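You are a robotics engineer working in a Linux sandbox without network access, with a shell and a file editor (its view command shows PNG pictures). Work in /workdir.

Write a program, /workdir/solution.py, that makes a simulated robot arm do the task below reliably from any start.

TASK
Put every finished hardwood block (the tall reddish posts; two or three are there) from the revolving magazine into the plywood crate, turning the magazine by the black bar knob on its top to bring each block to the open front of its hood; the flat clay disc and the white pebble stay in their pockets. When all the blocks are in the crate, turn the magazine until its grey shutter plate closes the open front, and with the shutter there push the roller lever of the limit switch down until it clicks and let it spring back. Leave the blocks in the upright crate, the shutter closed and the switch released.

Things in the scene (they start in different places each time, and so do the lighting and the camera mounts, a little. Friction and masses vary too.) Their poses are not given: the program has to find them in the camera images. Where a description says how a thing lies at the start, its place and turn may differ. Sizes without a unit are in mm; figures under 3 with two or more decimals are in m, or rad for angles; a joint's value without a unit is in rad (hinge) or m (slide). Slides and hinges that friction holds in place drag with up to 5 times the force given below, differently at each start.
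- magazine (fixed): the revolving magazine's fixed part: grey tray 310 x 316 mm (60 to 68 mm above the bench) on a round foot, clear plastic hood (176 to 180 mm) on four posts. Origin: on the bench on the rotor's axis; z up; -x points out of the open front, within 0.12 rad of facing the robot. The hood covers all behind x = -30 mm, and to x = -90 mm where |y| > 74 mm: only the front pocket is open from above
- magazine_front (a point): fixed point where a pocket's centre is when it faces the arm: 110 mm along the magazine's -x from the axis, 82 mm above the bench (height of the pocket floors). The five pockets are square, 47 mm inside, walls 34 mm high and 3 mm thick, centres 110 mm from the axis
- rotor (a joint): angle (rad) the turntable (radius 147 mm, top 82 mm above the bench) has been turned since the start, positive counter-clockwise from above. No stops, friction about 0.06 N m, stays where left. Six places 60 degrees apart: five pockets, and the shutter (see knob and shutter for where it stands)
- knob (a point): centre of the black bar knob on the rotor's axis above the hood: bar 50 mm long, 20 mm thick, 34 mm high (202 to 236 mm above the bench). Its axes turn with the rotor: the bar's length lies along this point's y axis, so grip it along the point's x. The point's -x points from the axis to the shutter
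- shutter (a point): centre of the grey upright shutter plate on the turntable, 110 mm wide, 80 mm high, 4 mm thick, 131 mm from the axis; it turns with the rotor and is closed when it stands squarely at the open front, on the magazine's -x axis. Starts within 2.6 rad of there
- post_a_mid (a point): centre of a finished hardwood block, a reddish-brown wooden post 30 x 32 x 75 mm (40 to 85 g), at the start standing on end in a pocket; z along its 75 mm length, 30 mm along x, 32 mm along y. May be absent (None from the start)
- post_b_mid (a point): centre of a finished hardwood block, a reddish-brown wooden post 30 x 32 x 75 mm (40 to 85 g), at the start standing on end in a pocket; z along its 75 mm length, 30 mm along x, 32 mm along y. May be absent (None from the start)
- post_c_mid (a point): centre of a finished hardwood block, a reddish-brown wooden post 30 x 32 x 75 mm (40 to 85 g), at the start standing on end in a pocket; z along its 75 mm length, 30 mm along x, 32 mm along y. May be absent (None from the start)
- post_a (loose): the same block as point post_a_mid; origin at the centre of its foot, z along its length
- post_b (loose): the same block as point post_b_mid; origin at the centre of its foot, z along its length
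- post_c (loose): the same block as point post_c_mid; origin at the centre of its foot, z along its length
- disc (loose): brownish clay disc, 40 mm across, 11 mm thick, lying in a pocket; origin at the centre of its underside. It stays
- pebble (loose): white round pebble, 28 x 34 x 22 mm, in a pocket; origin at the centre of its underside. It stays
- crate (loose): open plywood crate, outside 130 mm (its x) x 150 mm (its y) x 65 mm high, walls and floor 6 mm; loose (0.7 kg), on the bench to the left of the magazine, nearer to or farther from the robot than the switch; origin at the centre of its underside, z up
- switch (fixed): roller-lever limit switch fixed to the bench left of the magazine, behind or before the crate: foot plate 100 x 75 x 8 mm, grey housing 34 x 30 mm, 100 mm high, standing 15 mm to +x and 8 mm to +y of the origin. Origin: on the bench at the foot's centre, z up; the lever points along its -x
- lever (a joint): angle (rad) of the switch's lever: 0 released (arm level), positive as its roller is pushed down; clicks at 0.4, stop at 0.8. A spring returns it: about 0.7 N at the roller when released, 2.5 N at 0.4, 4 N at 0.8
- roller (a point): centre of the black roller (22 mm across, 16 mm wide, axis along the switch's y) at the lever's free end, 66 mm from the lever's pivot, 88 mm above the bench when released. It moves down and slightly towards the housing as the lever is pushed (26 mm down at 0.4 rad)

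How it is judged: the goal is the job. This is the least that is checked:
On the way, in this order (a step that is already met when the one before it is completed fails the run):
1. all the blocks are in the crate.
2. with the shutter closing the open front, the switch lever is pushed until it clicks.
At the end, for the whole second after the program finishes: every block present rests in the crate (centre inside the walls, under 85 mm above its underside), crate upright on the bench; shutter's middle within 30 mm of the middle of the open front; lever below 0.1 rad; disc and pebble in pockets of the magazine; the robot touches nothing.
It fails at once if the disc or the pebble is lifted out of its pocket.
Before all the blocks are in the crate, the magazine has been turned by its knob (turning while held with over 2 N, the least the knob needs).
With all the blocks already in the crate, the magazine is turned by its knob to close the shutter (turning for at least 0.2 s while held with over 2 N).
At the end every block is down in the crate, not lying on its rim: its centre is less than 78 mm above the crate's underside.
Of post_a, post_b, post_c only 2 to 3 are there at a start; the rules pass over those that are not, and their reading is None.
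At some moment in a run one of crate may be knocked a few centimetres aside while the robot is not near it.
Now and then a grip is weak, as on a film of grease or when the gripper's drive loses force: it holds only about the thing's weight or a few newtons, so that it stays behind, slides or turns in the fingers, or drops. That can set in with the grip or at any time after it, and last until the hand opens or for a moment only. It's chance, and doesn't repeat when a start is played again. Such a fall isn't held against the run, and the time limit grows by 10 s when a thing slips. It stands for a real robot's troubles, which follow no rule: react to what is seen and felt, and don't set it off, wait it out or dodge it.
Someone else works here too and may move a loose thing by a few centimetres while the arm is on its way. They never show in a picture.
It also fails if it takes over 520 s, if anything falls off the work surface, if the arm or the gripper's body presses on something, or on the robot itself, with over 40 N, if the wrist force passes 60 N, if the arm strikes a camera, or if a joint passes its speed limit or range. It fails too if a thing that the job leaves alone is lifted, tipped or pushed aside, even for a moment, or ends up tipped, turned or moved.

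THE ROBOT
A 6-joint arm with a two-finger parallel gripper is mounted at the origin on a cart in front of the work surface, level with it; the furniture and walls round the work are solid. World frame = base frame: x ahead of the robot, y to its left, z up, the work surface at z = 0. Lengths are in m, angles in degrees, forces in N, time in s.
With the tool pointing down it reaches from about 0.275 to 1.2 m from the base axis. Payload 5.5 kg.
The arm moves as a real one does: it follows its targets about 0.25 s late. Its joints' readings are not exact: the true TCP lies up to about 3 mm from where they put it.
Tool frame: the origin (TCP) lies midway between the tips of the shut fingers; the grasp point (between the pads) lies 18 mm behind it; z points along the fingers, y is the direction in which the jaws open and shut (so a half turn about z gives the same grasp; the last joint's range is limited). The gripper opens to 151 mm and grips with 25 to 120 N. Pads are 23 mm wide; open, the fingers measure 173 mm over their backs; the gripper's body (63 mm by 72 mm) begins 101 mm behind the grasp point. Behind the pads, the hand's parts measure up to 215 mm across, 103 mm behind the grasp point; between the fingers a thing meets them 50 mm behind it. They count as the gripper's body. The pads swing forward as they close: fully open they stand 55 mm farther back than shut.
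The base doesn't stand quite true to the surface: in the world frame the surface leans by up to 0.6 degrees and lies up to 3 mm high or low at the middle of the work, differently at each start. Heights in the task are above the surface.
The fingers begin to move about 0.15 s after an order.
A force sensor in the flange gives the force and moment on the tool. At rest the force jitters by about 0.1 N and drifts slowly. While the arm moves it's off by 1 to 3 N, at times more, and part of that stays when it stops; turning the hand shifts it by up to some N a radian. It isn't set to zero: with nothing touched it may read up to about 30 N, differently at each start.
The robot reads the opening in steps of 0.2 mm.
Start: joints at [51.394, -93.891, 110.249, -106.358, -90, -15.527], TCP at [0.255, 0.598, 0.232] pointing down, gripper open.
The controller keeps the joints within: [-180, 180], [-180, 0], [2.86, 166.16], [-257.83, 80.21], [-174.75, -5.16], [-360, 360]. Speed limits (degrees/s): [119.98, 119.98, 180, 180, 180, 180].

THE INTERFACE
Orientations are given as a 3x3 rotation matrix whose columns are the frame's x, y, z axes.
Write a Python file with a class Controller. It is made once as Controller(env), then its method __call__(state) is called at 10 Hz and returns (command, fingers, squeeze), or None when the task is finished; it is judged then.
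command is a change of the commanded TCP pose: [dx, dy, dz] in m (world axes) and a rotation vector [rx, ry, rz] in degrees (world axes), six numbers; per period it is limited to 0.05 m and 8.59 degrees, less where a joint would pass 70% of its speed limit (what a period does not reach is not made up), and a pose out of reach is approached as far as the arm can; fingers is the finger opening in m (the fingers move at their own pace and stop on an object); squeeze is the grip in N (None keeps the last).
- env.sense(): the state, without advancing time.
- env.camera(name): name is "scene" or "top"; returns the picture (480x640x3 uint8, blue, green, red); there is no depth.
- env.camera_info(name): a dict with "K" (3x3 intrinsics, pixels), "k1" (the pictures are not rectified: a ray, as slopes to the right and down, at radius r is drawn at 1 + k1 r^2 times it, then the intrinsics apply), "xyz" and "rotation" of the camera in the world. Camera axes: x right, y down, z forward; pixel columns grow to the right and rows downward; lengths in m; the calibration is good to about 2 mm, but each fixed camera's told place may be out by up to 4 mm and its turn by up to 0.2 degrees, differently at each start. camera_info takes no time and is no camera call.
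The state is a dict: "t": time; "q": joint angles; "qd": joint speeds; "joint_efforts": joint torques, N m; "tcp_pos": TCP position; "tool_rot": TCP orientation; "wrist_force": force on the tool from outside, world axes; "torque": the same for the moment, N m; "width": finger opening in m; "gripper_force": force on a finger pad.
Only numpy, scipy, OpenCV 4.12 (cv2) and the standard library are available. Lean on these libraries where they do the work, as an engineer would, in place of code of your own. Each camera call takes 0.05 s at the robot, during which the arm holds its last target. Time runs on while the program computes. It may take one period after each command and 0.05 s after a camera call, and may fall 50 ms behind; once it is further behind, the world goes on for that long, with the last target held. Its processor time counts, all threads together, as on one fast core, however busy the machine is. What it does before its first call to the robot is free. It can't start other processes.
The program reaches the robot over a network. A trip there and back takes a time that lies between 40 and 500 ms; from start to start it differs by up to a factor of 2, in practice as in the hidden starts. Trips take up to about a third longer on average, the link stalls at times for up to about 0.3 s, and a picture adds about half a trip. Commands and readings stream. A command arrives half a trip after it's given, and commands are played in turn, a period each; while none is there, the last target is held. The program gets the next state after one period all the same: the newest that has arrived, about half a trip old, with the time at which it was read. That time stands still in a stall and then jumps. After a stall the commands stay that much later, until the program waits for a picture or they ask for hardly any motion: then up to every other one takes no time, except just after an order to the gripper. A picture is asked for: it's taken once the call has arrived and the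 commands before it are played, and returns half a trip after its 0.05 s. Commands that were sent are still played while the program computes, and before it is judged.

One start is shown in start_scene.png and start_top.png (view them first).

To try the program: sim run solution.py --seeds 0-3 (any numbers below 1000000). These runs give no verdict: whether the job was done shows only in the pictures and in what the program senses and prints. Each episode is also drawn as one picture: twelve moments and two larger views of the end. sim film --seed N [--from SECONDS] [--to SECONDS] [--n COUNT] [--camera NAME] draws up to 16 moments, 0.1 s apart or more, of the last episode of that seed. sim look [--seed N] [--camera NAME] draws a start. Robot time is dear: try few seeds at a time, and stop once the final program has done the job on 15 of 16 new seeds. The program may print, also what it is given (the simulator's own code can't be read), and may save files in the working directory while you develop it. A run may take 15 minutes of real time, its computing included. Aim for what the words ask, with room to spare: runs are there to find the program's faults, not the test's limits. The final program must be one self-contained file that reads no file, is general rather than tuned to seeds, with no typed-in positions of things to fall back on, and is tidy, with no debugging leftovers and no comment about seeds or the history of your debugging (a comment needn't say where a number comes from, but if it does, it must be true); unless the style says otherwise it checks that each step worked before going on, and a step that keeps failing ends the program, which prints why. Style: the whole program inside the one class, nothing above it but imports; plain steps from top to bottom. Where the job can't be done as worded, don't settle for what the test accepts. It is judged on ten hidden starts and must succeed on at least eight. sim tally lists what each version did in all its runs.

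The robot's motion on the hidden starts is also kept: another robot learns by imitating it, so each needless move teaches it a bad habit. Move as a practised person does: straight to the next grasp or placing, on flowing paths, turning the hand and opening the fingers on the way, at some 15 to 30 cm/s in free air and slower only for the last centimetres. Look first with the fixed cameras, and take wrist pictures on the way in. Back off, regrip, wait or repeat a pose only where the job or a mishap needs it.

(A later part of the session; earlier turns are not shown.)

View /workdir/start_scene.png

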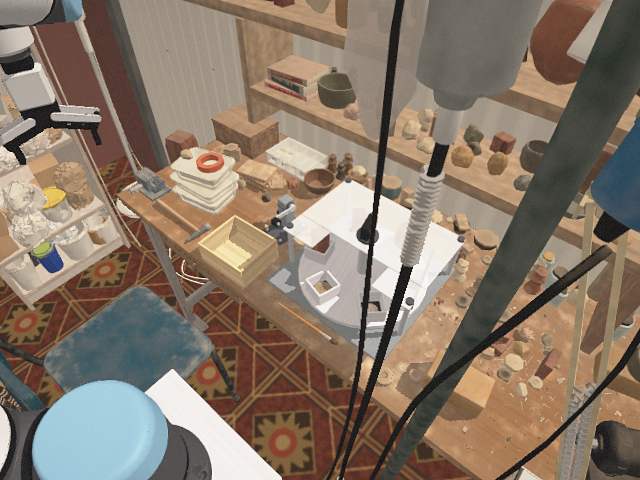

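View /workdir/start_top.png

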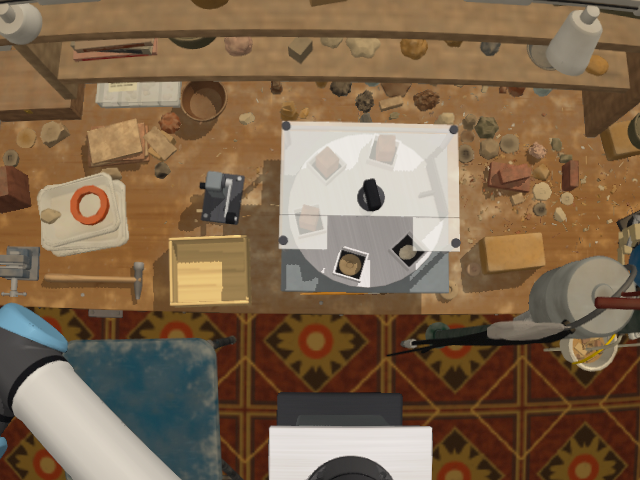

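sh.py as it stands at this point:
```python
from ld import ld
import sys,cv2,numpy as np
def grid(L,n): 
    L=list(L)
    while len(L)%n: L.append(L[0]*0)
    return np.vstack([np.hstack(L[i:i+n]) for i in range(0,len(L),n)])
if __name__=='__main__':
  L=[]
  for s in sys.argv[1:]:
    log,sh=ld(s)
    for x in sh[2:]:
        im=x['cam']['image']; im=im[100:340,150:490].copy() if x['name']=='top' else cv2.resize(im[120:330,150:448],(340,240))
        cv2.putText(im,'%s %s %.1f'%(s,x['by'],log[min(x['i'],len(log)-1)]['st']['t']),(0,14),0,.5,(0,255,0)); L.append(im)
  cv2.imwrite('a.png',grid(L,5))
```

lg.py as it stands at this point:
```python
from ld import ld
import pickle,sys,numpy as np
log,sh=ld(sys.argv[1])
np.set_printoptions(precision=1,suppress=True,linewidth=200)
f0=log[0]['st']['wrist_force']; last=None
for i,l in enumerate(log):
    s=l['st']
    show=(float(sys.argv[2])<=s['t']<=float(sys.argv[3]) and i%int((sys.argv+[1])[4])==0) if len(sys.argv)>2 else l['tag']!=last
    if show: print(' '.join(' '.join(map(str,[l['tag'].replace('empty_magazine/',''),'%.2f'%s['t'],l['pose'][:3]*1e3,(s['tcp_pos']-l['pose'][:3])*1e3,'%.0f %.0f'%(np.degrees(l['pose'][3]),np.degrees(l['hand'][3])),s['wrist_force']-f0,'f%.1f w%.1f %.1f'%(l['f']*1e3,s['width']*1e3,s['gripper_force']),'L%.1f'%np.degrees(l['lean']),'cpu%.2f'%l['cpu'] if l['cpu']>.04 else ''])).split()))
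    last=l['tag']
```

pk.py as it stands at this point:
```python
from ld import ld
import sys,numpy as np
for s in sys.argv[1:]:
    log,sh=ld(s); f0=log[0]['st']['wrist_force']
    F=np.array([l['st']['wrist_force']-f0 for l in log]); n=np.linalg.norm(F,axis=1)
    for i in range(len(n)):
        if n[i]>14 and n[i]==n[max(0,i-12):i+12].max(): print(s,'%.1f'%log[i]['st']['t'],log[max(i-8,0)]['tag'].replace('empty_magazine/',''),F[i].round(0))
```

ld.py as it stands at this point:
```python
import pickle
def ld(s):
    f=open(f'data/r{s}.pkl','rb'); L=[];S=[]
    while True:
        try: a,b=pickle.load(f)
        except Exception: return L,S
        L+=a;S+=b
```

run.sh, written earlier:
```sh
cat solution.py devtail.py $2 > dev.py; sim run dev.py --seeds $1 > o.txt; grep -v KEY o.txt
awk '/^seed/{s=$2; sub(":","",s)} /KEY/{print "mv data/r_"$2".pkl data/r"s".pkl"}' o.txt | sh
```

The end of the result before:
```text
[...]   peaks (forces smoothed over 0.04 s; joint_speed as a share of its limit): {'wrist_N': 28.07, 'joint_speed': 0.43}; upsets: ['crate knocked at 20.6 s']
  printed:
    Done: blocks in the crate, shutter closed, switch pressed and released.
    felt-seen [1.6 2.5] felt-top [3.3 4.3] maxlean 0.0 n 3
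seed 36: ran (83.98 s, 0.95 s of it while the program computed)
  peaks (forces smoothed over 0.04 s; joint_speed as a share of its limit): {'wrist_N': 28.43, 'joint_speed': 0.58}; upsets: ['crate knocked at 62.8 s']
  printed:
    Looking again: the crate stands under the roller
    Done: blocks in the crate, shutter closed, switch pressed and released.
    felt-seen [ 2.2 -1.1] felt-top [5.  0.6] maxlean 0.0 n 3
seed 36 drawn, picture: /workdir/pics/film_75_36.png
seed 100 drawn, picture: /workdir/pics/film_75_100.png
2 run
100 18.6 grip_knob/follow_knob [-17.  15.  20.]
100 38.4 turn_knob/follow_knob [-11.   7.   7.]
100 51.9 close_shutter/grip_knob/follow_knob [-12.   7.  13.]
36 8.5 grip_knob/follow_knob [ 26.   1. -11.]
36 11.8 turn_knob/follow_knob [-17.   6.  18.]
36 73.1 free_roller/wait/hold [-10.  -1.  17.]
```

```bash
cd /workdir && python3 sh.py 36 100; python3 lg.py 36 | tail -32
```

View /workdir/a.png

```text
pick/travel/move 43.61 [572.5 -20.7 197. ] [ 1.5 -0. -0. ] -90 -91 [-3.2 6.3 0.5] f151.0 w41.6 0.0 L0.0 cpu0.09
pick/hold 45.83 [464.1 -19.4 123. ] [18.1 -0.3 65.3] -15 -28 [-4.1 2.3 0.2] f52.0 w108.1 0.0 L0.0
pick/wait/hold 46.73 [464.1 -19.4 123. ] [0. 0. 1.1] -15 -15 [-4.3 2.4 0.3] f0.0 w47.6 0.0 L0.0 cpu0.11
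carry/hover/move 47.77 [464.1 -19.4 126.4] [ 0.2 -0.1 -3.2] -15 -15 [-4.2 2.8 2.8] f0.0 w29.3 26.0 L0.0 cpu0.05
carry/hold 50.05 [451. 245.7 146. ] [ 2.9 -40.1 92. ] -93 -81 [-3.5 7.5 -0.9] f0.0 w29.3 25.6 L0.0
set_down/move 50.25 [451. 245.7 142.7] [ 1.6 -12. 66.9] -93 -89 [-4. 7. -1.1] f0.0 w29.3 25.6 L0.0 cpu0.05
set_down/wait/hold 52.27 [451. 245.7 49. ] [ 0.3 0.1 81.3] -93 -93 [-2.6 5.5 0.5] f29.8 w29.3 25.6 L0.0
set_down/hold 52.80 [451. 245.7 49. ] [ 0.2 0. 17. ] -93 -93 [-3.3 5.4 -1.1] f39.3 w29.8 6.2 L0.0
close_shutter/grip_knob/move 53.07 [451. 245.7 52.5] [-0.1 -0. -0.2] -93 -93 [-3. 6.4 -1. ] f39.3 w29.8 6.2 L0.0
close_shutter/grip_knob/hold 55.22 [574.1 -20.8 197. ] [-52.4 118. 5.4] -91 -92 [-3.6 5.9 0.3] f45.0 w150.8 0.0 L0.0
close_shutter/grip_knob/follow_knob 55.55 [574.1 -20.8 197. ] [-21.5 49.2 0.8] -91 -91 [-3.2 6.1 0. ] f21.8 w150.8 0.0 L0.0
close_shutter/turn_knob/follow_knob 56.75 [574.1 -20.8 197. ] [ 0. -0. 0.2] -92 -91 [-4.7 7.1 3. ] f18.6 w19.2 27.5 L0.0 cpu0.10
close_shutter/turn_knob/release_knob/hold 61.33 [574. -20.9 197. ] [-0. -0. 0.1] -271 -268 [0.6 1.9 1.9] f151.0 w19.2 27.2 L0.0
close_shutter/turn_knob/release_knob/wait/hold 61.72 [574. -20.9 197. ] [-0. 0. 0.1] -271 -271 [0.6 2.1 1.7] f151.0 w19.2 27.2 L0.0
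press_switch/travel/move 62.10 [573.7 -17.4 197. ] [ 0.2 -3.4 -0.1] -271 -271 [ 1. 0.8 -0. ] f151.0 w28.2 0.0 L0.0
step_aside/hold 63.94 [550.7 237. 119. ] [ 6.1 -46.1 85. ] -276 -275 [1.6 2.1 1.6] f57.1 w47.1 0.0 L0.0 cpu0.05
step_aside/move 65.95 [550.7 237. 122.3] [ 0. -0. -3.3] -276 -276 [0.4 0.5 0. ] f57.1 w0.0 0.0 L0.0
step_aside/hold 68.06 [269. 365. 250.] [101.1 -44. -5.1] -276 -276 [-0.5 -0.4 -1.1] f57.1 w57.1 0.0 L0.0
free_roller/travel/move 68.25 [271.8 362.6 249.5] [ 59.1 -24.3 -2.5] -276 -276 [-0.7 -0.1 0.2] f24.0 w57.1 0.0 L0.0 cpu0.24
free_roller/hold 71.30 [424.6 236.2 47. ] [-3.1 4.6 97.9] -272 -272 [ 1. 0.1 -0.1] f24.0 w24.0 0.0 L0.0
free_roller/wait/hold 71.97 [424.6 236.2 47. ] [0. 0. 6.] -272 -272 [1.1 0.2 0.2] f0.0 w24.0 0.0 L0.0
free_roller/move 72.59 [421.9 236.5 47.1] [ 2.5 -0.3 0.1] -272 -272 [-8.2 -0.5 13.5] f0.0 w4.6 20.8 L0.0
free_roller/arrive/wait/hold 73.35 [390.2 239.8 48. ] [34. -3.5 -0.7] -272 -272 [1.4 0.6 3.4] f0.0 w4.2 24.7 L0.0
free_roller/hold 74.18 [390.2 239.8 48. ] [ 2.2 -0.3 -0.3] -272 -272 [ 1.6 0.4 -4.5] f20.0 w4.2 24.8 L0.0
press_switch/travel/move 74.39 [390.2 239.8 51.6] [ 0.3 -0.1 -3.8] -272 -272 [ 2. 0.9 -4.3] f20.0 w4.2 24.8 L0.0
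press_switch/move 76.50 [550.7 237. 115.8] [-31.1 0.9 90.5] -276 -275 [2.3 1.6 1. ] f0.0 w0.0 0.0 L0.0 cpu0.05
press_switch/arrive/wait/hold 79.22 [555.1 236.6 62.8] [-4.4 0.5 44.6] -276 -276 [1.4 0.8 0.3] f0.0 w0.0 0.0 L0.0
press_switch/feel/hold 80.01 [555.1 236.6 62.8] [-0.8 0.1 3.4] -276 -276 [0.4 0.5 3. ] f0.0 w-0.0 1.5 L0.0
press_switch/move 80.21 [554.7 236.6 66.3] [ 0.5 -0. -2.4] -276 -276 [0.5 0.3 3.7] f0.0 w-0.0 1.7 L0.0
press_switch/arrive/wait/hold 81.15 [550.7 237. 139. ] [ 3.3 -0.3 -69.4] -276 -276 [-1.5 1. 1. ] f0.0 w-0.0 1.0 L0.0
press_switch/feel/hold 81.95 [550.7 237. 139. ] [ 0.2 0. -3.5] -276 -276 [ 0.7 0.4 -0.7] f0.0 w-0.0 0.0 L0.0
82.15 [550.7 237. 139. ] [ 0.1 0. -0.9] -276 -276 [ 0.5 0.9 -0.5] f0.0 w0.0 0.0 L0.0
```

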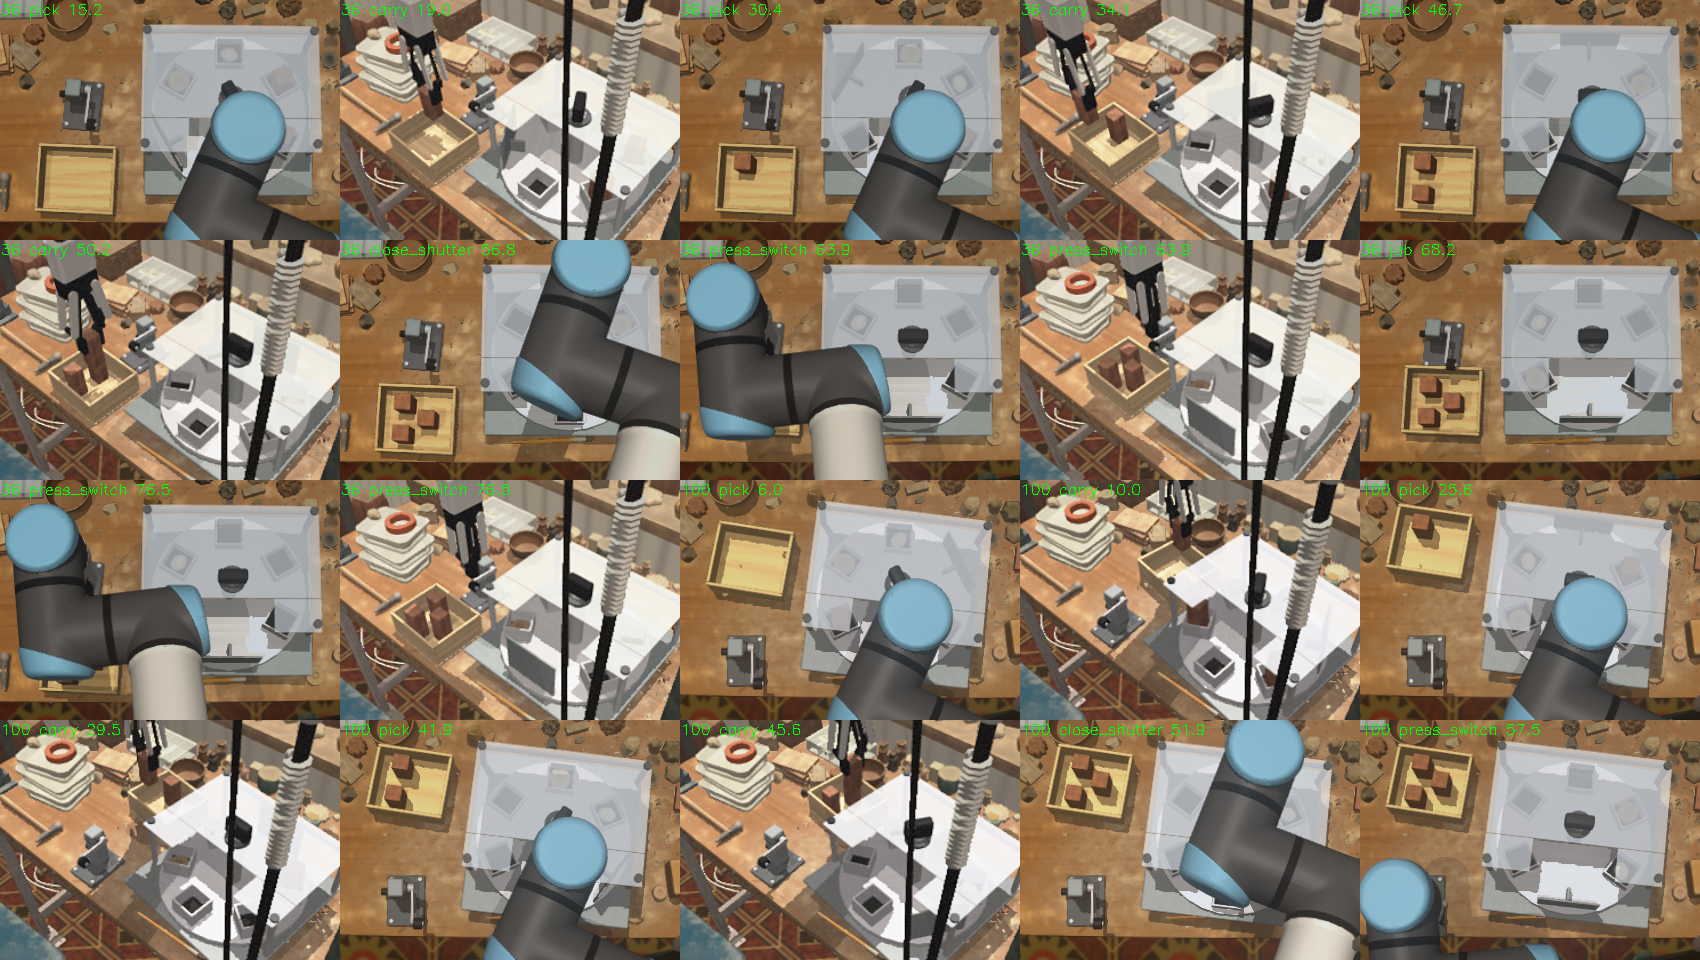

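```bash
cd /workdir && cp solution.py v_final2.py; cat > ends.py <<'E'
import sys,glob,os,cv2,numpy as np
L=[]
for s in sys.argv[1:]:
    im=cv2.imread(max(glob.glob('pics/film_*_%s.png'%s),key=os.path.getmtime))
    a=cv2.resize(np.hstack([im[790:1000,150:430],im[790:1000,760:1040]]),None,fx=1.6,fy=1.6,interpolation=cv2.INTER_CUBIC)
    cv2.putText(a,s,(4,22),0,.8,(0,255,0),2); L.append(a)
cv2.imwrite('a.png',np.vstack([np.hstack(L[i:i+2]) for i in range(0,len(L),2)]))
E
sim run solution.py --seeds 104-107; python3 ends.py 104 105 106 107
```

View /workdir/a.png

```text
seed 104: ran (57.23 s, 0.66 s of it while the program computed)
  peaks (forces smoothed over 0.04 s; joint_speed as a share of its limit): {'wrist_N': 47.48, 'joint_speed': 0.4}; upsets: ['crate knocked at 31.8 s']
  printed:
    The crate has moved; following it.
    Done: blocks in the crate, shutter closed, switch pressed and released.
seed 105: ran (54.38 s, 0.63 s of it while the program computed)
  peaks (forces smoothed over 0.04 s; joint_speed as a share of its limit): {'wrist_N': 49.92, 'joint_speed': 0.4}; upsets: ['crate was moved 29 mm at 16.8 s', 'crate knocked at 52.6 s']
  printed:
    The crate has moved; following it.
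    Done: blocks in the crate, shutter closed, switch pressed and released.
seed 106: ran (51.33 s, 0.57 s of it while the program computed)
  peaks (forces smoothed over 0.04 s; joint_speed as a share of its limit): {'wrist_N': 12.39, 'joint_speed': 0.4}
  printed:
    Done: blocks in the crate, shutter closed, switch pressed and released.
seed 107: ran (52.82 s, 0.55 s of it while the program computed)
  peaks (forces smoothed over 0.04 s; joint_speed as a share of its limit): {'wrist_N': 9.5, 'joint_speed': 0.4}; upsets: ['crate knocked at 22.3 s']
  printed:
    Done: blocks in the crate, shutter closed, switch pressed and released.
seed 104 drawn, picture: /workdir/pics/film_79_104.png
seed 105 drawn, picture: /workdir/pics/film_79_105.png
seed 106 drawn, picture: /workdir/pics/film_79_106.png
seed 107 drawn, picture: /workdir/pics/film_79_107.png
4 run
```

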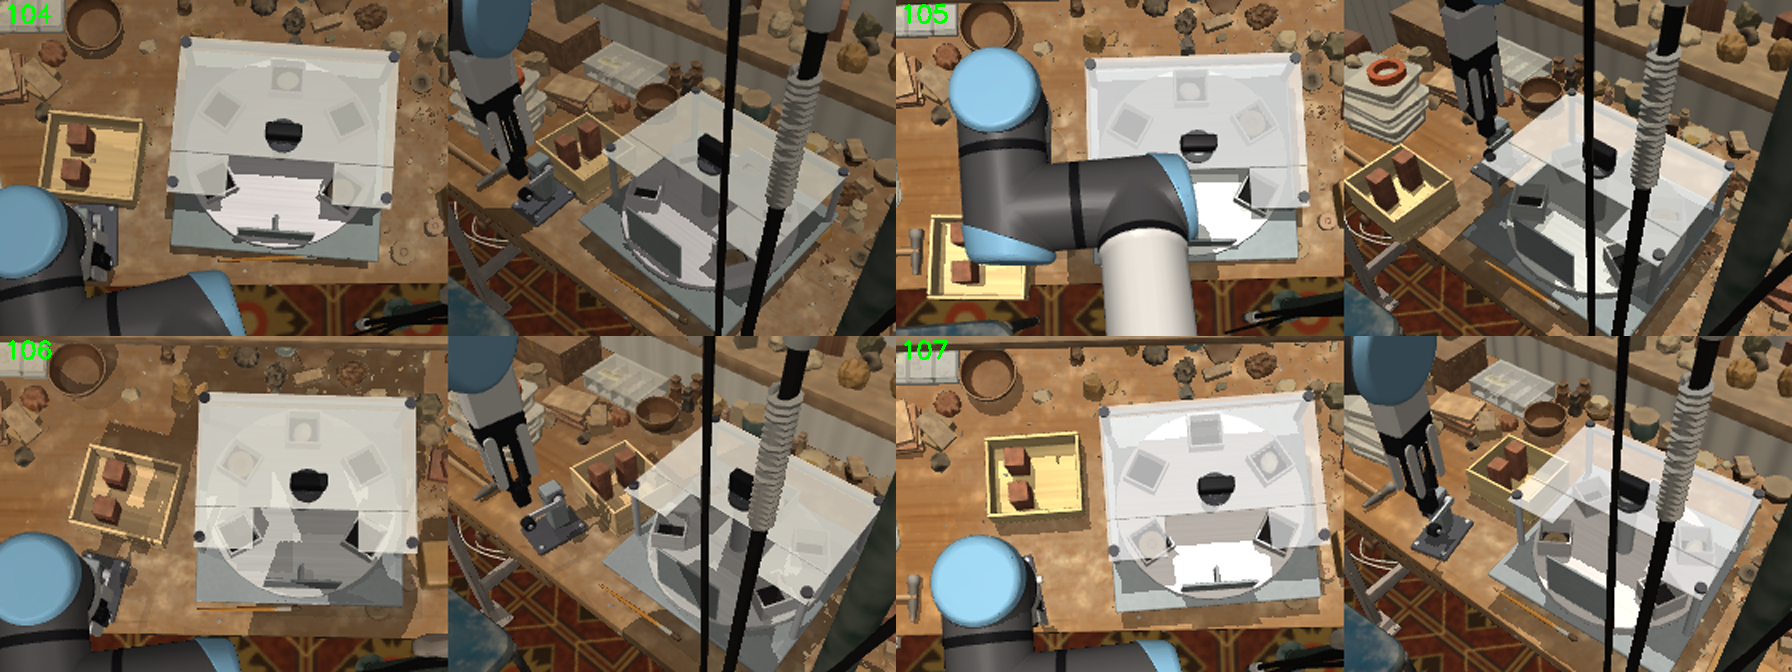

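```bash
cd /workdir && sh run.sh 104,105; python3 pk.py 104 105
```

```text
seed 104: ran (57.31 s, 0.66 s of it while the program computed)
  peaks (forces smoothed over 0.04 s; joint_speed as a share of its limit): {'wrist_N': 47.38, 'joint_speed': 0.4}; upsets: ['crate knocked at 31.8 s']
  printed:
    The crate has moved; following it.
    Done: blocks in the crate, shutter closed, switch pressed and released.
    felt-seen [ 6.  -1.2] felt-top [ 6.2 -2.2] maxlean 0.0 n 2
seed 105: ran (54.38 s, 0.6 s of it while the program computed)
  peaks (forces smoothed over 0.04 s; joint_speed as a share of its limit): {'wrist_N': 50.02, 'joint_speed': 0.4}; upsets: ['crate was moved 29 mm at 16.7 s', 'crate knocked at 52.6 s']
  printed:
    The crate has moved; following it.
    Done: blocks in the crate, shutter closed, switch pressed and released.
    felt-seen [-1.5 -5.2] felt-top [-2.  -7.5] maxlean 0.6 n 2
seed 104 drawn, picture: /workdir/pics/film_81_104.png
seed 105 drawn, picture: /workdir/pics/film_81_105.png
2 run
104 8.0 grip_knob/follow_knob [ 34. -18.  -9.]
104 11.0 turn_knob/follow_knob [-28.  16.  35.]
104 41.3 set_down/wait/hold [-8.  0. 23.]
105 7.6 grip_knob/follow_knob [-48.  -1.  40.]
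```

```bash
cd /workdir && python3 lg.py 105 4.5 12; python3 lg.py 104 6.5 13; python3 -c "
from ld import ld
for s in ('104','105'): print(ld(s)[0][0]['st']['wrist_force'])"
```

```text
grip_knob/follow_knob 4.55 [556. -18.9 197. ] [-5.3 11.8 0.1] 102 101 [-3. -0.6 -0.2] f32.7 w114.3 0.0 L0.0
grip_knob/follow_knob 4.63 [556. -18.9 197. ] [-3.2 7. 0. ] 102 101 [-2.8 -0.3 -0.1] f32.2 w98.4 0.0 L0.0
grip_knob/follow_knob 4.74 [556. -18.9 197. ] [-1.5 3.4 -0. ] 102 102 [-3.2 -0.8 -0.4] f31.7 w77.8 0.0 L0.0
grip_knob/follow_knob 4.85 [556. -18.9 197. ] [-0.7 1.6 -0. ] 102 102 [-3.6 -0.5 0. ] f31.2 w60.5 0.0 L0.0
grip_knob/follow_knob 4.95 [556. -18.9 197. ] [-0.4 0.8 -0. ] 102 102 [-3.7 -0.2 -0.3] f30.7 w45.7 0.0 L0.0
grip_knob/follow_knob 5.04 [556. -18.9 197. ] [-0.2 0.4 -0. ] 102 102 [-3.5 0. -0.3] f30.2 w36.0 0.0 L0.0
grip_knob/follow_knob 5.11 [556. -18.9 197. ] [-0.1 0.2 -0. ] 102 102 [-3. 0.1 0. ] f29.7 w32.8 0.0 L0.0
grip_knob/follow_knob 5.24 [556. -18.9 197. ] [-0. 0.1 -0. ] 102 102 [-3.3 -0.4 0.2] f29.2 w32.1 0.0 L0.0
grip_knob/follow_knob 5.34 [556. -18.9 197. ] [-0. 0. -0.] 102 102 [-3.6 -0.2 0.1] f28.7 w31.6 0.0 L0.0
grip_knob/follow_knob 5.44 [556. -18.9 197. ] [-0. 0. -0.] 102 102 [-3.7 -0.5 0.3] f28.2 w31.2 0.0 L0.0
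grip_knob/follow_knob 5.53 [556. -18.9 197. ] [-0. 0. -0.] 102 102 [-3.3 -0.3 0.2] f27.7 w30.7 0.0 L0.0
grip_knob/follow_knob 5.65 [556. -18.9 197. ] [-0. 0. -0.] 102 102 [-3.6 -0.2 -0.1] f27.2 w30.3 0.0 L0.0
grip_knob/follow_knob 5.75 [556. -18.9 197. ] [-0. 0. -0.] 102 102 [-3.4 -0.1 0. ] f26.7 w29.8 0.0 L0.0
grip_knob/follow_knob 5.84 [556. -18.9 197. ] [ 0. 0. -0.] 102 102 [-3.6 -0.2 0.1] f26.2 w29.1 0.0 L0.0
grip_knob/follow_knob 5.95 [556. -18.9 197. ] [ 0. 0. -0.] 102 102 [-3.3 -0.3 0.1] f25.7 w28.6 0.0 L0.0
grip_knob/follow_knob 5.99 [556. -18.9 197. ] [-0. -0. -0.] 102 102 [-3.4 -0.5 0.3] f25.2 w28.4 0.0 L0.0
grip_knob/follow_knob 6.14 [556. -18.9 197. ] [ 0. -0. -0.] 102 102 [-3.6 -0.1 0.1] f24.7 w27.7 0.0 L0.0
grip_knob/follow_knob 6.22 [556. -18.9 197. ] [ 0. -0. -0.] 102 102 [-3.4 -0.3 0.1] f24.2 w27.3 0.0 L0.0
grip_knob/follow_knob 6.35 [556. -18.9 197. ] [-0. 0. -0.] 102 102 [-3.2 -0.4 0. ] f23.7 w26.8 0.0 L0.0
grip_knob/follow_knob 6.45 [556. -18.9 197. ] [ 0. -0. -0.] 102 102 [-3.7 -0.3 0.1] f23.2 w26.1 0.0 L0.0
grip_knob/follow_knob 6.54 [556. -18.9 197. ] [-0. 0. -0.] 102 102 [-3.2 -0.4 0.2] f22.7 w25.6 0.0 L0.0
grip_knob/follow_knob 6.66 [555.9 -18.9 197. ] [-0. -0. 0.] 102 102 [-5.4 -0.6 2. ] f22.2 w25.2 1.1 L0.0
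grip_knob/follow_knob 6.73 [555.8 -18.9 197. ] [-0. -0. 0.] 102 102 [-8.2 -0.5 4.3] f21.7 w24.7 2.4 L0.0
grip_knob/follow_knob 6.81 [555.7 -18.9 197. ] [-0. -0. 0.1] 102 102 [-11.5 -0.8 7.6] f21.2 w24.5 4.2 L0.0
grip_knob/follow_knob 6.93 [555.5 -19. 197. ] [-0. -0. 0.1] 102 102 [-13.9 -0.7 9.7] f20.7 w23.8 5.4 L0.0
grip_knob/follow_knob 7.02 [555.4 -19. 197. ] [-0. -0. 0.1] 102 102 [-17.8 -0.7 12.9] f0.0 w23.6 7.2 L0.0
grip_knob/follow_knob 7.15 [555.2 -19. 197. ] [-0. -0. 0.2] 102 102 [-20.4 -1. 14.8] f0.0 w22.9 8.5 L0.0
grip_knob/follow_knob 7.20 [555.1 -19. 197. ] [-0. -0. 0.2] 102 102 [-24.8 -0.8 18.7] f0.0 w22.6 10.7 L0.0
grip_knob/follow_knob 7.30 [555. -19.1 197. ] [-0. -0. 0.2] 102 102 [-27.6 -0.6 20.5] f0.0 w22.2 11.9 L0.0
grip_knob/follow_knob 7.46 [554.7 -19.1 197. ] [-0. -0. 0.3] 102 102 [-27.4 -0.7 21.6] f0.0 w21.5 12.0 L0.0
grip_knob/follow_knob 7.55 [554.5 -19.2 197. ] [-0. -0. 0.3] 102 102 [-29.6 -0.4 22.7] f0.0 w21.0 13.0 L0.0
turn_knob/follow_knob 7.61 [554.2 -19.3 197. ] [-0.1 -0. 0.4] 103 102 [-48.5 -0.8 40. ] f18.6 w19.6 22.1 L0.0
turn_knob/follow_knob 7.74 [554.1 -19.3 197. ] [-0.1 -0. 0.4] 105 102 [-37.2 -0.6 29.8] f18.6 w19.4 22.7 L0.0
turn_knob/follow_knob 7.84 [554. -19.3 197. ] [-0.1 -0. 0.4] 106 102 [-35.5 -0.4 28.5] f18.6 w19.4 22.8 L0.0
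turn_knob/follow_knob 7.95 [554. -19.3 197. ] [-0.1 -0. 0.4] 107 102 [-33. -0.2 26.8] f18.6 w19.4 22.9 L0.0
turn_knob/follow_knob 8.05 [554. -19.3 197. ] [-0.1 -0. 0.4] 109 102 [-30.3 0. 25. ] f18.6 w19.4 23.0 L0.0
turn_knob/follow_knob 8.15 [553.9 -19.3 197. ] [-0.1 -0. 0.4] 110 102 [-27.1 0.5 23. ] f18.6 w19.4 23.1 L0.0
turn_knob/follow_knob 8.25 [553.8 -19.3 197. ] [-0.2 -0. 0.4] 111 103 [-24.8 1.3 20.4] f18.6 w19.4 23.3 L0.0
turn_knob/follow_knob 8.34 [553.7 -19.3 197. ] [-0.1 -0. 0.4] 113 103 [-23.2 0.8 20. ] f18.6 w19.4 23.4 L0.0
turn_knob/follow_knob 8.43 [553.5 -19.4 197. ] [-0. 0. 0.4] 114 104 [-22.9 0.9 19.8] f18.6 w19.4 23.4 L0.0
turn_knob/follow_knob 8.52 [553.3 -19.5 197. ] [0.2 0.1 0.4] 115 105 [-23.1 1.3 19.8] f18.6 w19.4 23.5 L0.0
turn_knob/follow_knob 8.66 [553. -19.6 197. ] [0.3 0.1 0.4] 117 107 [-24.4 0.6 20.7] f18.6 w19.4 23.7 L0.0
turn_knob/follow_knob 8.73 [552.7 -19.7 197. ] [0.5 0.2 0.4] 119 108 [-25.3 0.3 20.8] f18.6 w19.4 23.8 L0.0
turn_knob/follow_knob 8.82 [552.5 -19.8 197. ] [0.6 0.3 0.4] 121 109 [-25.7 0.2 21.7] f18.6 w19.4 23.9 L0.0
turn_knob/follow_knob 8.94 [552.3 -19.9 197. ] [0.7 0.4 0.4] 123 111 [-25.9 0.3 22.1] f18.6 w19.4 23.9 L0.0
turn_knob/follow_knob 9.04 [552.1 -20. 197. ] [0.8 0.5 0.4] 126 112 [-25.2 -0.5 21.1] f18.6 w19.4 23.7 L0.0
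turn_knob/follow_knob 9.15 [551.8 -20.2 197. ] [1. 0.6 0.4] 129 114 [-24.5 -0.3 19.9] f18.6 w19.4 23.5 L0.0
turn_knob/follow_knob 9.22 [551.5 -20.4 197. ] [1.1 0.8 0.4] 133 115 [-23.2 -0.5 18.8] f18.6 w19.4 23.4 L0.0
turn_knob/follow_knob 9.33 [551.3 -20.7 197. ] [1.2 0.9 0.4] 136 117 [-21.2 0. 17.9] f18.6 w19.4 23.5 L0.0
turn_knob/follow_knob 9.43 [551. -21. 197.] [1.4 1.2 0.5] 141 118 [-19.4 0.6 16.8] f18.6 w19.4 23.5 L0.0
turn_knob/follow_knob 9.54 [550.6 -21.3 197. ] [1.5 1.4 0.5] 146 121 [-18.5 0.4 16. ] f18.6 w19.4 23.6 L0.0
turn_knob/follow_knob 9.64 [550.4 -21.6 197. ] [1.5 1.6 0.5] 149 123 [-18.8 -0.2 15.6] f18.6 w19.4 23.6 L0.0
turn_knob/follow_knob 9.74 [550.4 -21.7 197. ] [1.4 1.6 0.5] 150 126 [-18.1 0.1 15.3] f18.6 w19.4 23.9 L0.0
turn_knob/follow_knob 9.83 [550.4 -21.7 197. ] [1.2 1.4 0.5] 150 129 [-16.9 0. 15.2] f18.6 w19.4 23.9 L0.0
turn_knob/follow_knob 9.91 [550.4 -21.7 197. ] [1.1 1.3 0.5] 150 131 [-17. -0.2 14. ] f18.6 w19.4 23.9 L0.0
turn_knob/follow_knob 10.03 [550.4 -21.7 197. ] [0.8 1. 0.5] 150 136 [-15.4 0.6 13.1] f18.6 w19.4 24.0 L0.0
turn_knob/follow_knob 10.15 [550.4 -21.7 197. ] [0.5 0.7 0.5] 150 140 [-15.2 -0.5 13.4] f18.6 w19.4 24.0 L0.0
turn_knob/follow_knob 10.23 [550.4 -21.7 197. ] [0.3 0.5 0.5] 150 144 [-15.3 -0.7 12.8] f18.6 w19.4 23.9 L0.0
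turn_knob/follow_knob 10.30 [550.4 -21.7 197. ] [0.2 0.3 0.5] 150 146 [-14.4 -0.6 12.4] f18.6 w19.4 23.9 L0.0
turn_knob/release_knob/hold 10.43 [550.4 -21.7 197. ] [0.1 0.2 0.5] 150 148 [-14. -0.1 11.5] f151.0 w19.4 23.9 L0.0
turn_knob/release_knob/hold 10.56 [550.4 -21.7 197. ] [0. 0.1 0.5] 150 149 [-13.8 -0.4 11.6] f151.0 w19.4 23.9 L0.0
turn_knob/release_knob/hold 10.62 [550.4 -21.7 197. ] [0. 0.1 0.5] 150 149 [-14.2 -0.6 11.3] f151.0 w19.4 23.9 L0.0
turn_knob/release_knob/hold 10.68 [550.4 -21.7 197. ] [0. 0. 0.5] 150 150 [-14.1 -0.4 11.3] f151.0 w19.4 23.9 L0.0
turn_knob/release_knob/wait/hold 10.85 [550.4 -21.7 197. ] [0. 0. 0.5] 150 150 [-13.8 -0.9 10.9] f151.0 w19.4 23.9 L0.0
turn_knob/release_knob/wait/hold 10.94 [550.4 -21.7 197. ] [0. 0.1 0.5] 150 150 [-13.8 -0.9 11. ] f151.0 w19.4 23.9 L0.0
pick/travel/move 11.06 [548.1 -21.7 197. ] [2.3 0.1 0.1] 151 150 [-6.6 -3.7 -0. ] f151.0 w31.0 0.0 L0.1 cpu0.10
pick/travel/move 11.12 [541.4 -21.9 197. ] [9. 0.2 0. ] 153 150 [-6.6 -3.5 0.2] f151.0 w41.8 0.0 L0.3
pick/travel/move 11.12 [530.2 -22.1 197. ] [20.2 0.4 0. ] 158 150 [-6.6 -3.5 0.2] f151.0 w41.8 0.0 L0.4
pick/travel/move 11.12 [517.2 -22.4 197. ] [33.2 0.7 0. ] 163 150 [-6.6 -3.5 0.2] f151.0 w41.8 0.0 L0.6
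pick/travel/move 11.44 [504.2 -22.7 197. ] [46.2 1. -0. ] 168 150 [-6.7 -3.8 0.6] f151.0 w92.4 0.0 L0.5
pick/travel/move 11.54 [491.1 -23. 196.8] [59.2 1.3 0.1] 173 150 [-6.6 -3.6 0.3] f151.0 w108.3 0.0 L0.5
pick/travel/move 11.65 [478.1 -23.3 195.4] [72.1 1.6 1.6] 178 150 [-6.5 -3.7 0.5] f55.0 w125.4 0.0 L0.4
pick/travel/move 11.75 [465.1 -23.5 191.6] [83.9 1.8 5.4] 183 150 [-5.8 -3.1 -0.1] f55.0 w139.8 0.0 L0.4
pick/travel/move 11.84 [452.1 -23.8 182.3] [93.8 2. 14.7] 189 152 [-5.8 -3.2 -0.9] f55.0 w149.5 0.0 L0.3
pick/travel/move 11.88 [445.2 -24. 165.4] [98.4 2. 31.6] 191 153 [-5.6 -4. -0.1] f55.0 w150.6 0.0 L0.3
grip_knob/follow_knob 6.55 [565.8 -1.2 197. ] [ 0.1 -0. 0.4] 59 59 [16. -6.7 -8.5] f23.7 w28.0 8.6 L0.0
grip_knob/follow_knob 6.68 [566.1 -1.4 197. ] [ 0.1 -0. 0.5] 59 59 [ 19.7 -8.6 -11. ] f23.2 w27.0 10.6 L0.0
grip_knob/follow_knob 6.78 [566.3 -1.5 197. ] [ 0.1 -0. 0.6] 59 59 [ 20.2 -9. -11.3] f22.7 w26.6 10.9 L0.0
grip_knob/follow_knob 6.87 [566.4 -1.6 197. ] [ 0.1 -0. 0.6] 59 59 [ 20.8 -9.3 -10.6] f22.2 w26.1 11.4 L0.0
grip_knob/follow_knob 6.99 [566.7 -1.7 197. ] [ 0.1 -0. 0.7] 59 59 [ 21.1 -9.9 -11.3] f21.7 w25.6 11.6 L0.0
grip_knob/follow_knob 7.10 [566.9 -1.8 197. ] [ 0.1 -0. 0.7] 59 59 [ 21.2 -10.3 -11.3] f21.2 w24.9 11.8 L0.0
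grip_knob/follow_knob 7.20 [567.1 -1.9 197. ] [ 0.1 -0. 0.7] 59 59 [ 21.9 -10.6 -11.7] f20.7 w24.5 12.1 L0.0
grip_knob/follow_knob 7.26 [567.1 -2. 197. ] [ 0.1 -0. 0.7] 59 59 [ 23.3 -11.5 -9.4] f0.0 w24.3 13.0 L0.0
grip_knob/follow_knob 7.40 [567.5 -2.2 197. ] [ 0.1 -0. 0.8] 59 59 [ 21.8 -10.8 -11.1] f0.0 w23.6 12.2 L0.0
grip_knob/follow_knob 7.47 [567.6 -2.3 197. ] [ 0.1 -0. 0.8] 59 59 [ 22.5 -11.6 -10.7] f0.0 w23.3 12.8 L0.0
grip_knob/follow_knob 7.60 [567.9 -2.4 197. ] [ 0.1 -0. 0.9] 59 59 [ 22. -11. -10.7] f0.0 w22.6 12.2 L0.0
grip_knob/follow_knob 7.67 [568.1 -2.5 197. ] [ 0.1 -0. 0.9] 59 59 [ 22.6 -11.8 -11.2] f0.0 w22.2 12.5 L0.0
grip_knob/follow_knob 7.77 [568.2 -2.6 197. ] [ 0.1 -0. 0.9] 59 59 [ 22.3 -11.7 -9.9] f0.0 w21.7 12.7 L0.0
grip_knob/follow_knob 7.89 [568.5 -2.8 197. ] [ 0.1 -0. 1. ] 59 59 [ 21.9 -10.8 -9.7] f0.0 w21.0 12.3 L0.0
turn_knob/follow_knob 7.97 [568.7 -2.9 197. ] [ 0.1 -0. 1. ] 58 59 [ 33.8 -18.3 -9.2] f18.6 w19.6 19.3 L0.0
turn_knob/follow_knob 8.10 [568.9 -3. 197. ] [ 0.3 -0.1 1.2] 56 59 [ 21.3 -12. -6.1] f18.6 w19.2 27.7 L0.0
turn_knob/follow_knob 8.18 [569. -3.1 197. ] [ 0.2 -0.1 1.2] 55 59 [ 19.4 -10.9 -4.1] f18.6 w19.2 27.6 L0.0
turn_knob/follow_knob 8.28 [569. -3.1 197. ] [ 0.2 -0.1 1.2] 54 59 [15.9 -9.6 -1.4] f18.6 w19.2 27.4 L0.0
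turn_knob/follow_knob 8.40 [569.1 -3.1 197. ] [ 0.2 -0.1 1.2] 52 59 [12.3 -8.4 2. ] f18.6 w19.2 27.1 L0.0
turn_knob/follow_knob 8.49 [569.1 -3.2 197. ] [ 0.2 -0.1 1.2] 51 59 [ 9.6 -7.1 4.4] f18.6 w19.2 27.1 L0.0
turn_knob/follow_knob 8.58 [569.2 -3.2 197. ] [ 0.2 -0.1 1.2] 50 59 [ 6.5 -6.1 6.9] f18.6 w19.2 27.1 L0.0
turn_knob/follow_knob 8.70 [569.3 -3.2 197. ] [ 0.2 -0.1 1.2] 48 59 [ 2.4 -4.3 10.4] f18.6 w19.2 27.3 L0.0
turn_knob/follow_knob 8.78 [569.4 -3.3 197. ] [ 0.1 -0.1 1.1] 47 58 [ 0.9 -3.8 11.9] f18.6 w19.2 27.5 L0.0
turn_knob/follow_knob 8.88 [569.5 -3.4 197. ] [0. 0. 1.1] 46 57 [-3.1 -2.3 13.8] f18.6 w19.2 27.8 L0.0
turn_knob/follow_knob 9.00 [569.6 -3.5 197. ] [-0.1 0.1 1.1] 44 55 [-5.9 -1. 17. ] f18.6 w19.2 28.3 L0.0
turn_knob/follow_knob 9.07 [569.7 -3.6 197. ] [-0.2 0.2 1.1] 43 55 [-6.6 -1.3 18. ] f18.6 w19.2 28.5 L0.0
turn_knob/follow_knob 9.18 [569.7 -3.6 197. ] [-0.3 0.2 1.1] 41 53 [-8.7 -0.5 19.8] f18.6 w19.2 28.8 L0.0
turn_knob/follow_knob 9.29 [569.7 -3.6 197. ] [-0.3 0.3 1.1] 39 52 [-9.1 0.6 20. ] f18.6 w19.2 28.8 L0.0
turn_knob/follow_knob 9.38 [569.7 -3.6 197. ] [-0.2 0.3 1.1] 36 51 [-12.1 1.2 21.4] f18.6 w19.2 29.4 L0.0
turn_knob/follow_knob 9.47 [569.6 -3.6 197. ] [-0.2 0.3 1.1] 34 49 [-13.5 2. 23.1] f18.6 w19.2 29.7 L0.0
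turn_knob/follow_knob 9.55 [569.6 -3.5 197. ] [-0.2 0.3 1.1] 31 48 [-15.3 2.4 24.5] f18.6 w19.2 30.0 L0.0
turn_knob/follow_knob 9.69 [569.6 -3.5 197. ] [-0.2 0.2 1.1] 27 46 [-18.3 4.6 26.1] f18.6 w19.2 30.8 L0.0
turn_knob/follow_knob 9.79 [569.6 -3.5 197. ] [-0.2 0.2 1.1] 24 45 [-20.4 5.6 28.2] f18.6 w19.2 31.2 L0.0
turn_knob/follow_knob 9.90 [569.5 -3.5 197. ] [-0.2 0.2 1.1] 19 43 [-21.8 5.8 29.7] f18.6 w19.2 31.5 L0.0
turn_knob/follow_knob 9.97 [569.5 -3.4 197. ] [-0.1 0.2 1.1] 15 42 [-23.6 6.3 30.9] f18.6 w19.2 31.7 L0.0
turn_knob/follow_knob 10.07 [569.4 -3.4 197. ] [-0.1 0.2 1.1] 9 40 [-24.5 7.3 31.6] f18.6 w19.2 31.9 L0.0
turn_knob/follow_knob 10.12 [569.4 -3.3 197. ] [-0.1 0.1 1.1] 3 39 [-25. 7.3 32.3] f18.6 w19.2 32.0 L0.0
turn_knob/follow_knob 10.27 [569.3 -3.1 197. ] [-0.1 0.1 1.1] -4 35 [-24.6 8.6 33. ] f18.6 w19.2 32.2 L0.0
turn_knob/follow_knob 10.35 [569.2 -2.9 197. ] [-0. -0.1 1.1] -11 33 [-25.5 9.1 33.1] f18.6 w19.2 32.4 L0.0
turn_knob/follow_knob 10.47 [569.2 -2.7 197. ] [-0.1 -0.2 1.1] -18 29 [-26.3 9.6 33.7] f18.6 w19.2 32.6 L0.0
turn_knob/follow_knob 10.60 [569.2 -2.4 197. ] [-0.1 -0.4 1. ] -25 25 [-27.3 11.5 33.5] f18.6 w19.2 32.8 L0.0
turn_knob/follow_knob 10.68 [569.1 -2.1 197. ] [-0.1 -0.6 1. ] -30 21 [-28.1 12.5 34.1] f18.6 w19.2 32.9 L0.0
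turn_knob/follow_knob 10.78 [569.2 -1.8 197. ] [-0.2 -0.7 1. ] -34 17 [-28.4 13. 34.5] f18.6 w19.2 33.1 L0.0
turn_knob/follow_knob 10.90 [569.1 -1.6 197. ] [-0.2 -0.7 1. ] -35 11 [-28.3 14.5 34.5] f18.6 w19.2 33.2 L0.0
turn_knob/follow_knob 10.98 [569.1 -1.4 197. ] [-0.3 -0.7 1. ] -35 6 [-27.7 16.3 35.3] f18.6 w19.2 33.2 L0.0
turn_knob/follow_knob 11.10 [569.1 -1.3 197. ] [-0.3 -0.6 1. ] -35 -1 [-28.6 16.5 34. ] f18.6 w19.2 33.2 L0.0
turn_knob/follow_knob 11.16 [569.1 -1.2 197. ] [-0.3 -0.6 1. ] -35 -5 [-26.9 17.2 34. ] f18.6 w19.2 33.1 L0.0
turn_knob/follow_knob 11.23 [569.1 -1.1 197. ] [-0.3 -0.5 1. ] -35 -11 [-25. 17.8 32.9] f18.6 w19.2 33.0 L0.0
turn_knob/follow_knob 11.38 [569.1 -1. 197. ] [-0.2 -0.2 1. ] -35 -20 [-24.4 17.8 30.6] f18.6 w19.2 32.6 L0.0
turn_knob/follow_knob 11.50 [569. -0.9 197. ] [-0.1 -0.1 1. ] -35 -27 [-22.1 16.2 29.6] f18.6 w19.2 32.3 L0.0
turn_knob/follow_knob 11.59 [569. -0.9 197. ] [-0. 0. 1.] -35 -30 [-21.8 15.3 28.1] f18.6 w19.2 32.2 L0.0
turn_knob/release_knob/hold 11.69 [569. -0.9 197. ] [0. 0.1 1. ] -35 -33 [-21.3 14.1 27.8] f151.0 w19.2 32.1 L0.0
turn_knob/release_knob/hold 11.79 [569. -0.9 197. ] [0. 0.2 1. ] -35 -34 [-20.9 12.8 27.1] f151.0 w19.2 31.9 L0.0
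turn_knob/release_knob/hold 11.90 [569. -0.9 197. ] [0.1 0.2 1. ] -35 -35 [-20.2 11.3 26.3] f151.0 w19.2 31.8 L0.0
turn_knob/release_knob/hold 12.00 [569. -0.9 197. ] [0.1 0.3 1. ] -35 -35 [-20.3 10.2 25.7] f151.0 w19.2 31.7 L0.0
turn_knob/release_knob/wait/hold 12.09 [569. -0.9 197. ] [0.1 0.3 1. ] -35 -35 [-19.7 9.2 25. ] f151.0 w19.2 31.7 L0.0
turn_knob/release_knob/wait/hold 12.18 [569. -0.9 197. ] [0.1 0.3 1. ] -35 -35 [-19.4 8.6 24.7] f151.0 w19.2 31.6 L0.0
turn_knob/release_knob/wait/hold 12.28 [569. -0.9 197. ] [0.1 0.3 1. ] -35 -35 [-18.8 7.3 24.1] f151.0 w19.2 31.5 L0.0
pick/travel/move 12.38 [566.3 -0.6 197. ] [2.8 0. 0.7] -34 -35 [-3. -2.7 -0.3] f151.0 w23.1 0.0 L0.0 cpu0.09
pick/travel/move 12.48 [558.4 0. 197. ] [10.7 -0.9 0.1] -32 -35 [-4. -1.3 0.1] f151.0 w38.8 0.0 L0.0
pick/travel/move 12.58 [545.2 1.1 197. ] [23.8 -1.9 0. ] -27 -35 [-3.9 -1.2 0.3] f151.0 w54.7 0.0 L0.0
pick/travel/move 12.70 [529.9 2.3 197. ] [39.1 -3.2 0. ] -22 -35 [-3.9 -1.3 0.3] f151.0 w73.5 0.0 L0.0
pick/travel/move 12.78 [514.7 3.6 197. ] [54.4 -4.4 0. ] -17 -35 [-4. -1.2 0.3] f151.0 w85.5 0.0 L0.0
pick/travel/move 12.90 [499.4 4.8 196.1] [69.6 -5.7 0.9] -12 -35 [-3.7 -1.1 0.3] f55.0 w105.6 0.0 L0.0
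pick/travel/move 13.00 [484.1 6. 192.5] [84.8 -6.9 4.5] -6 -35 [-3.6 -1.3 0.7] f55.0 w121.5 0.0 L0.0
[ 0.83298719 -3.29805201  3.54077371]
[1.76949763 1.17004456 2.71019352]
```

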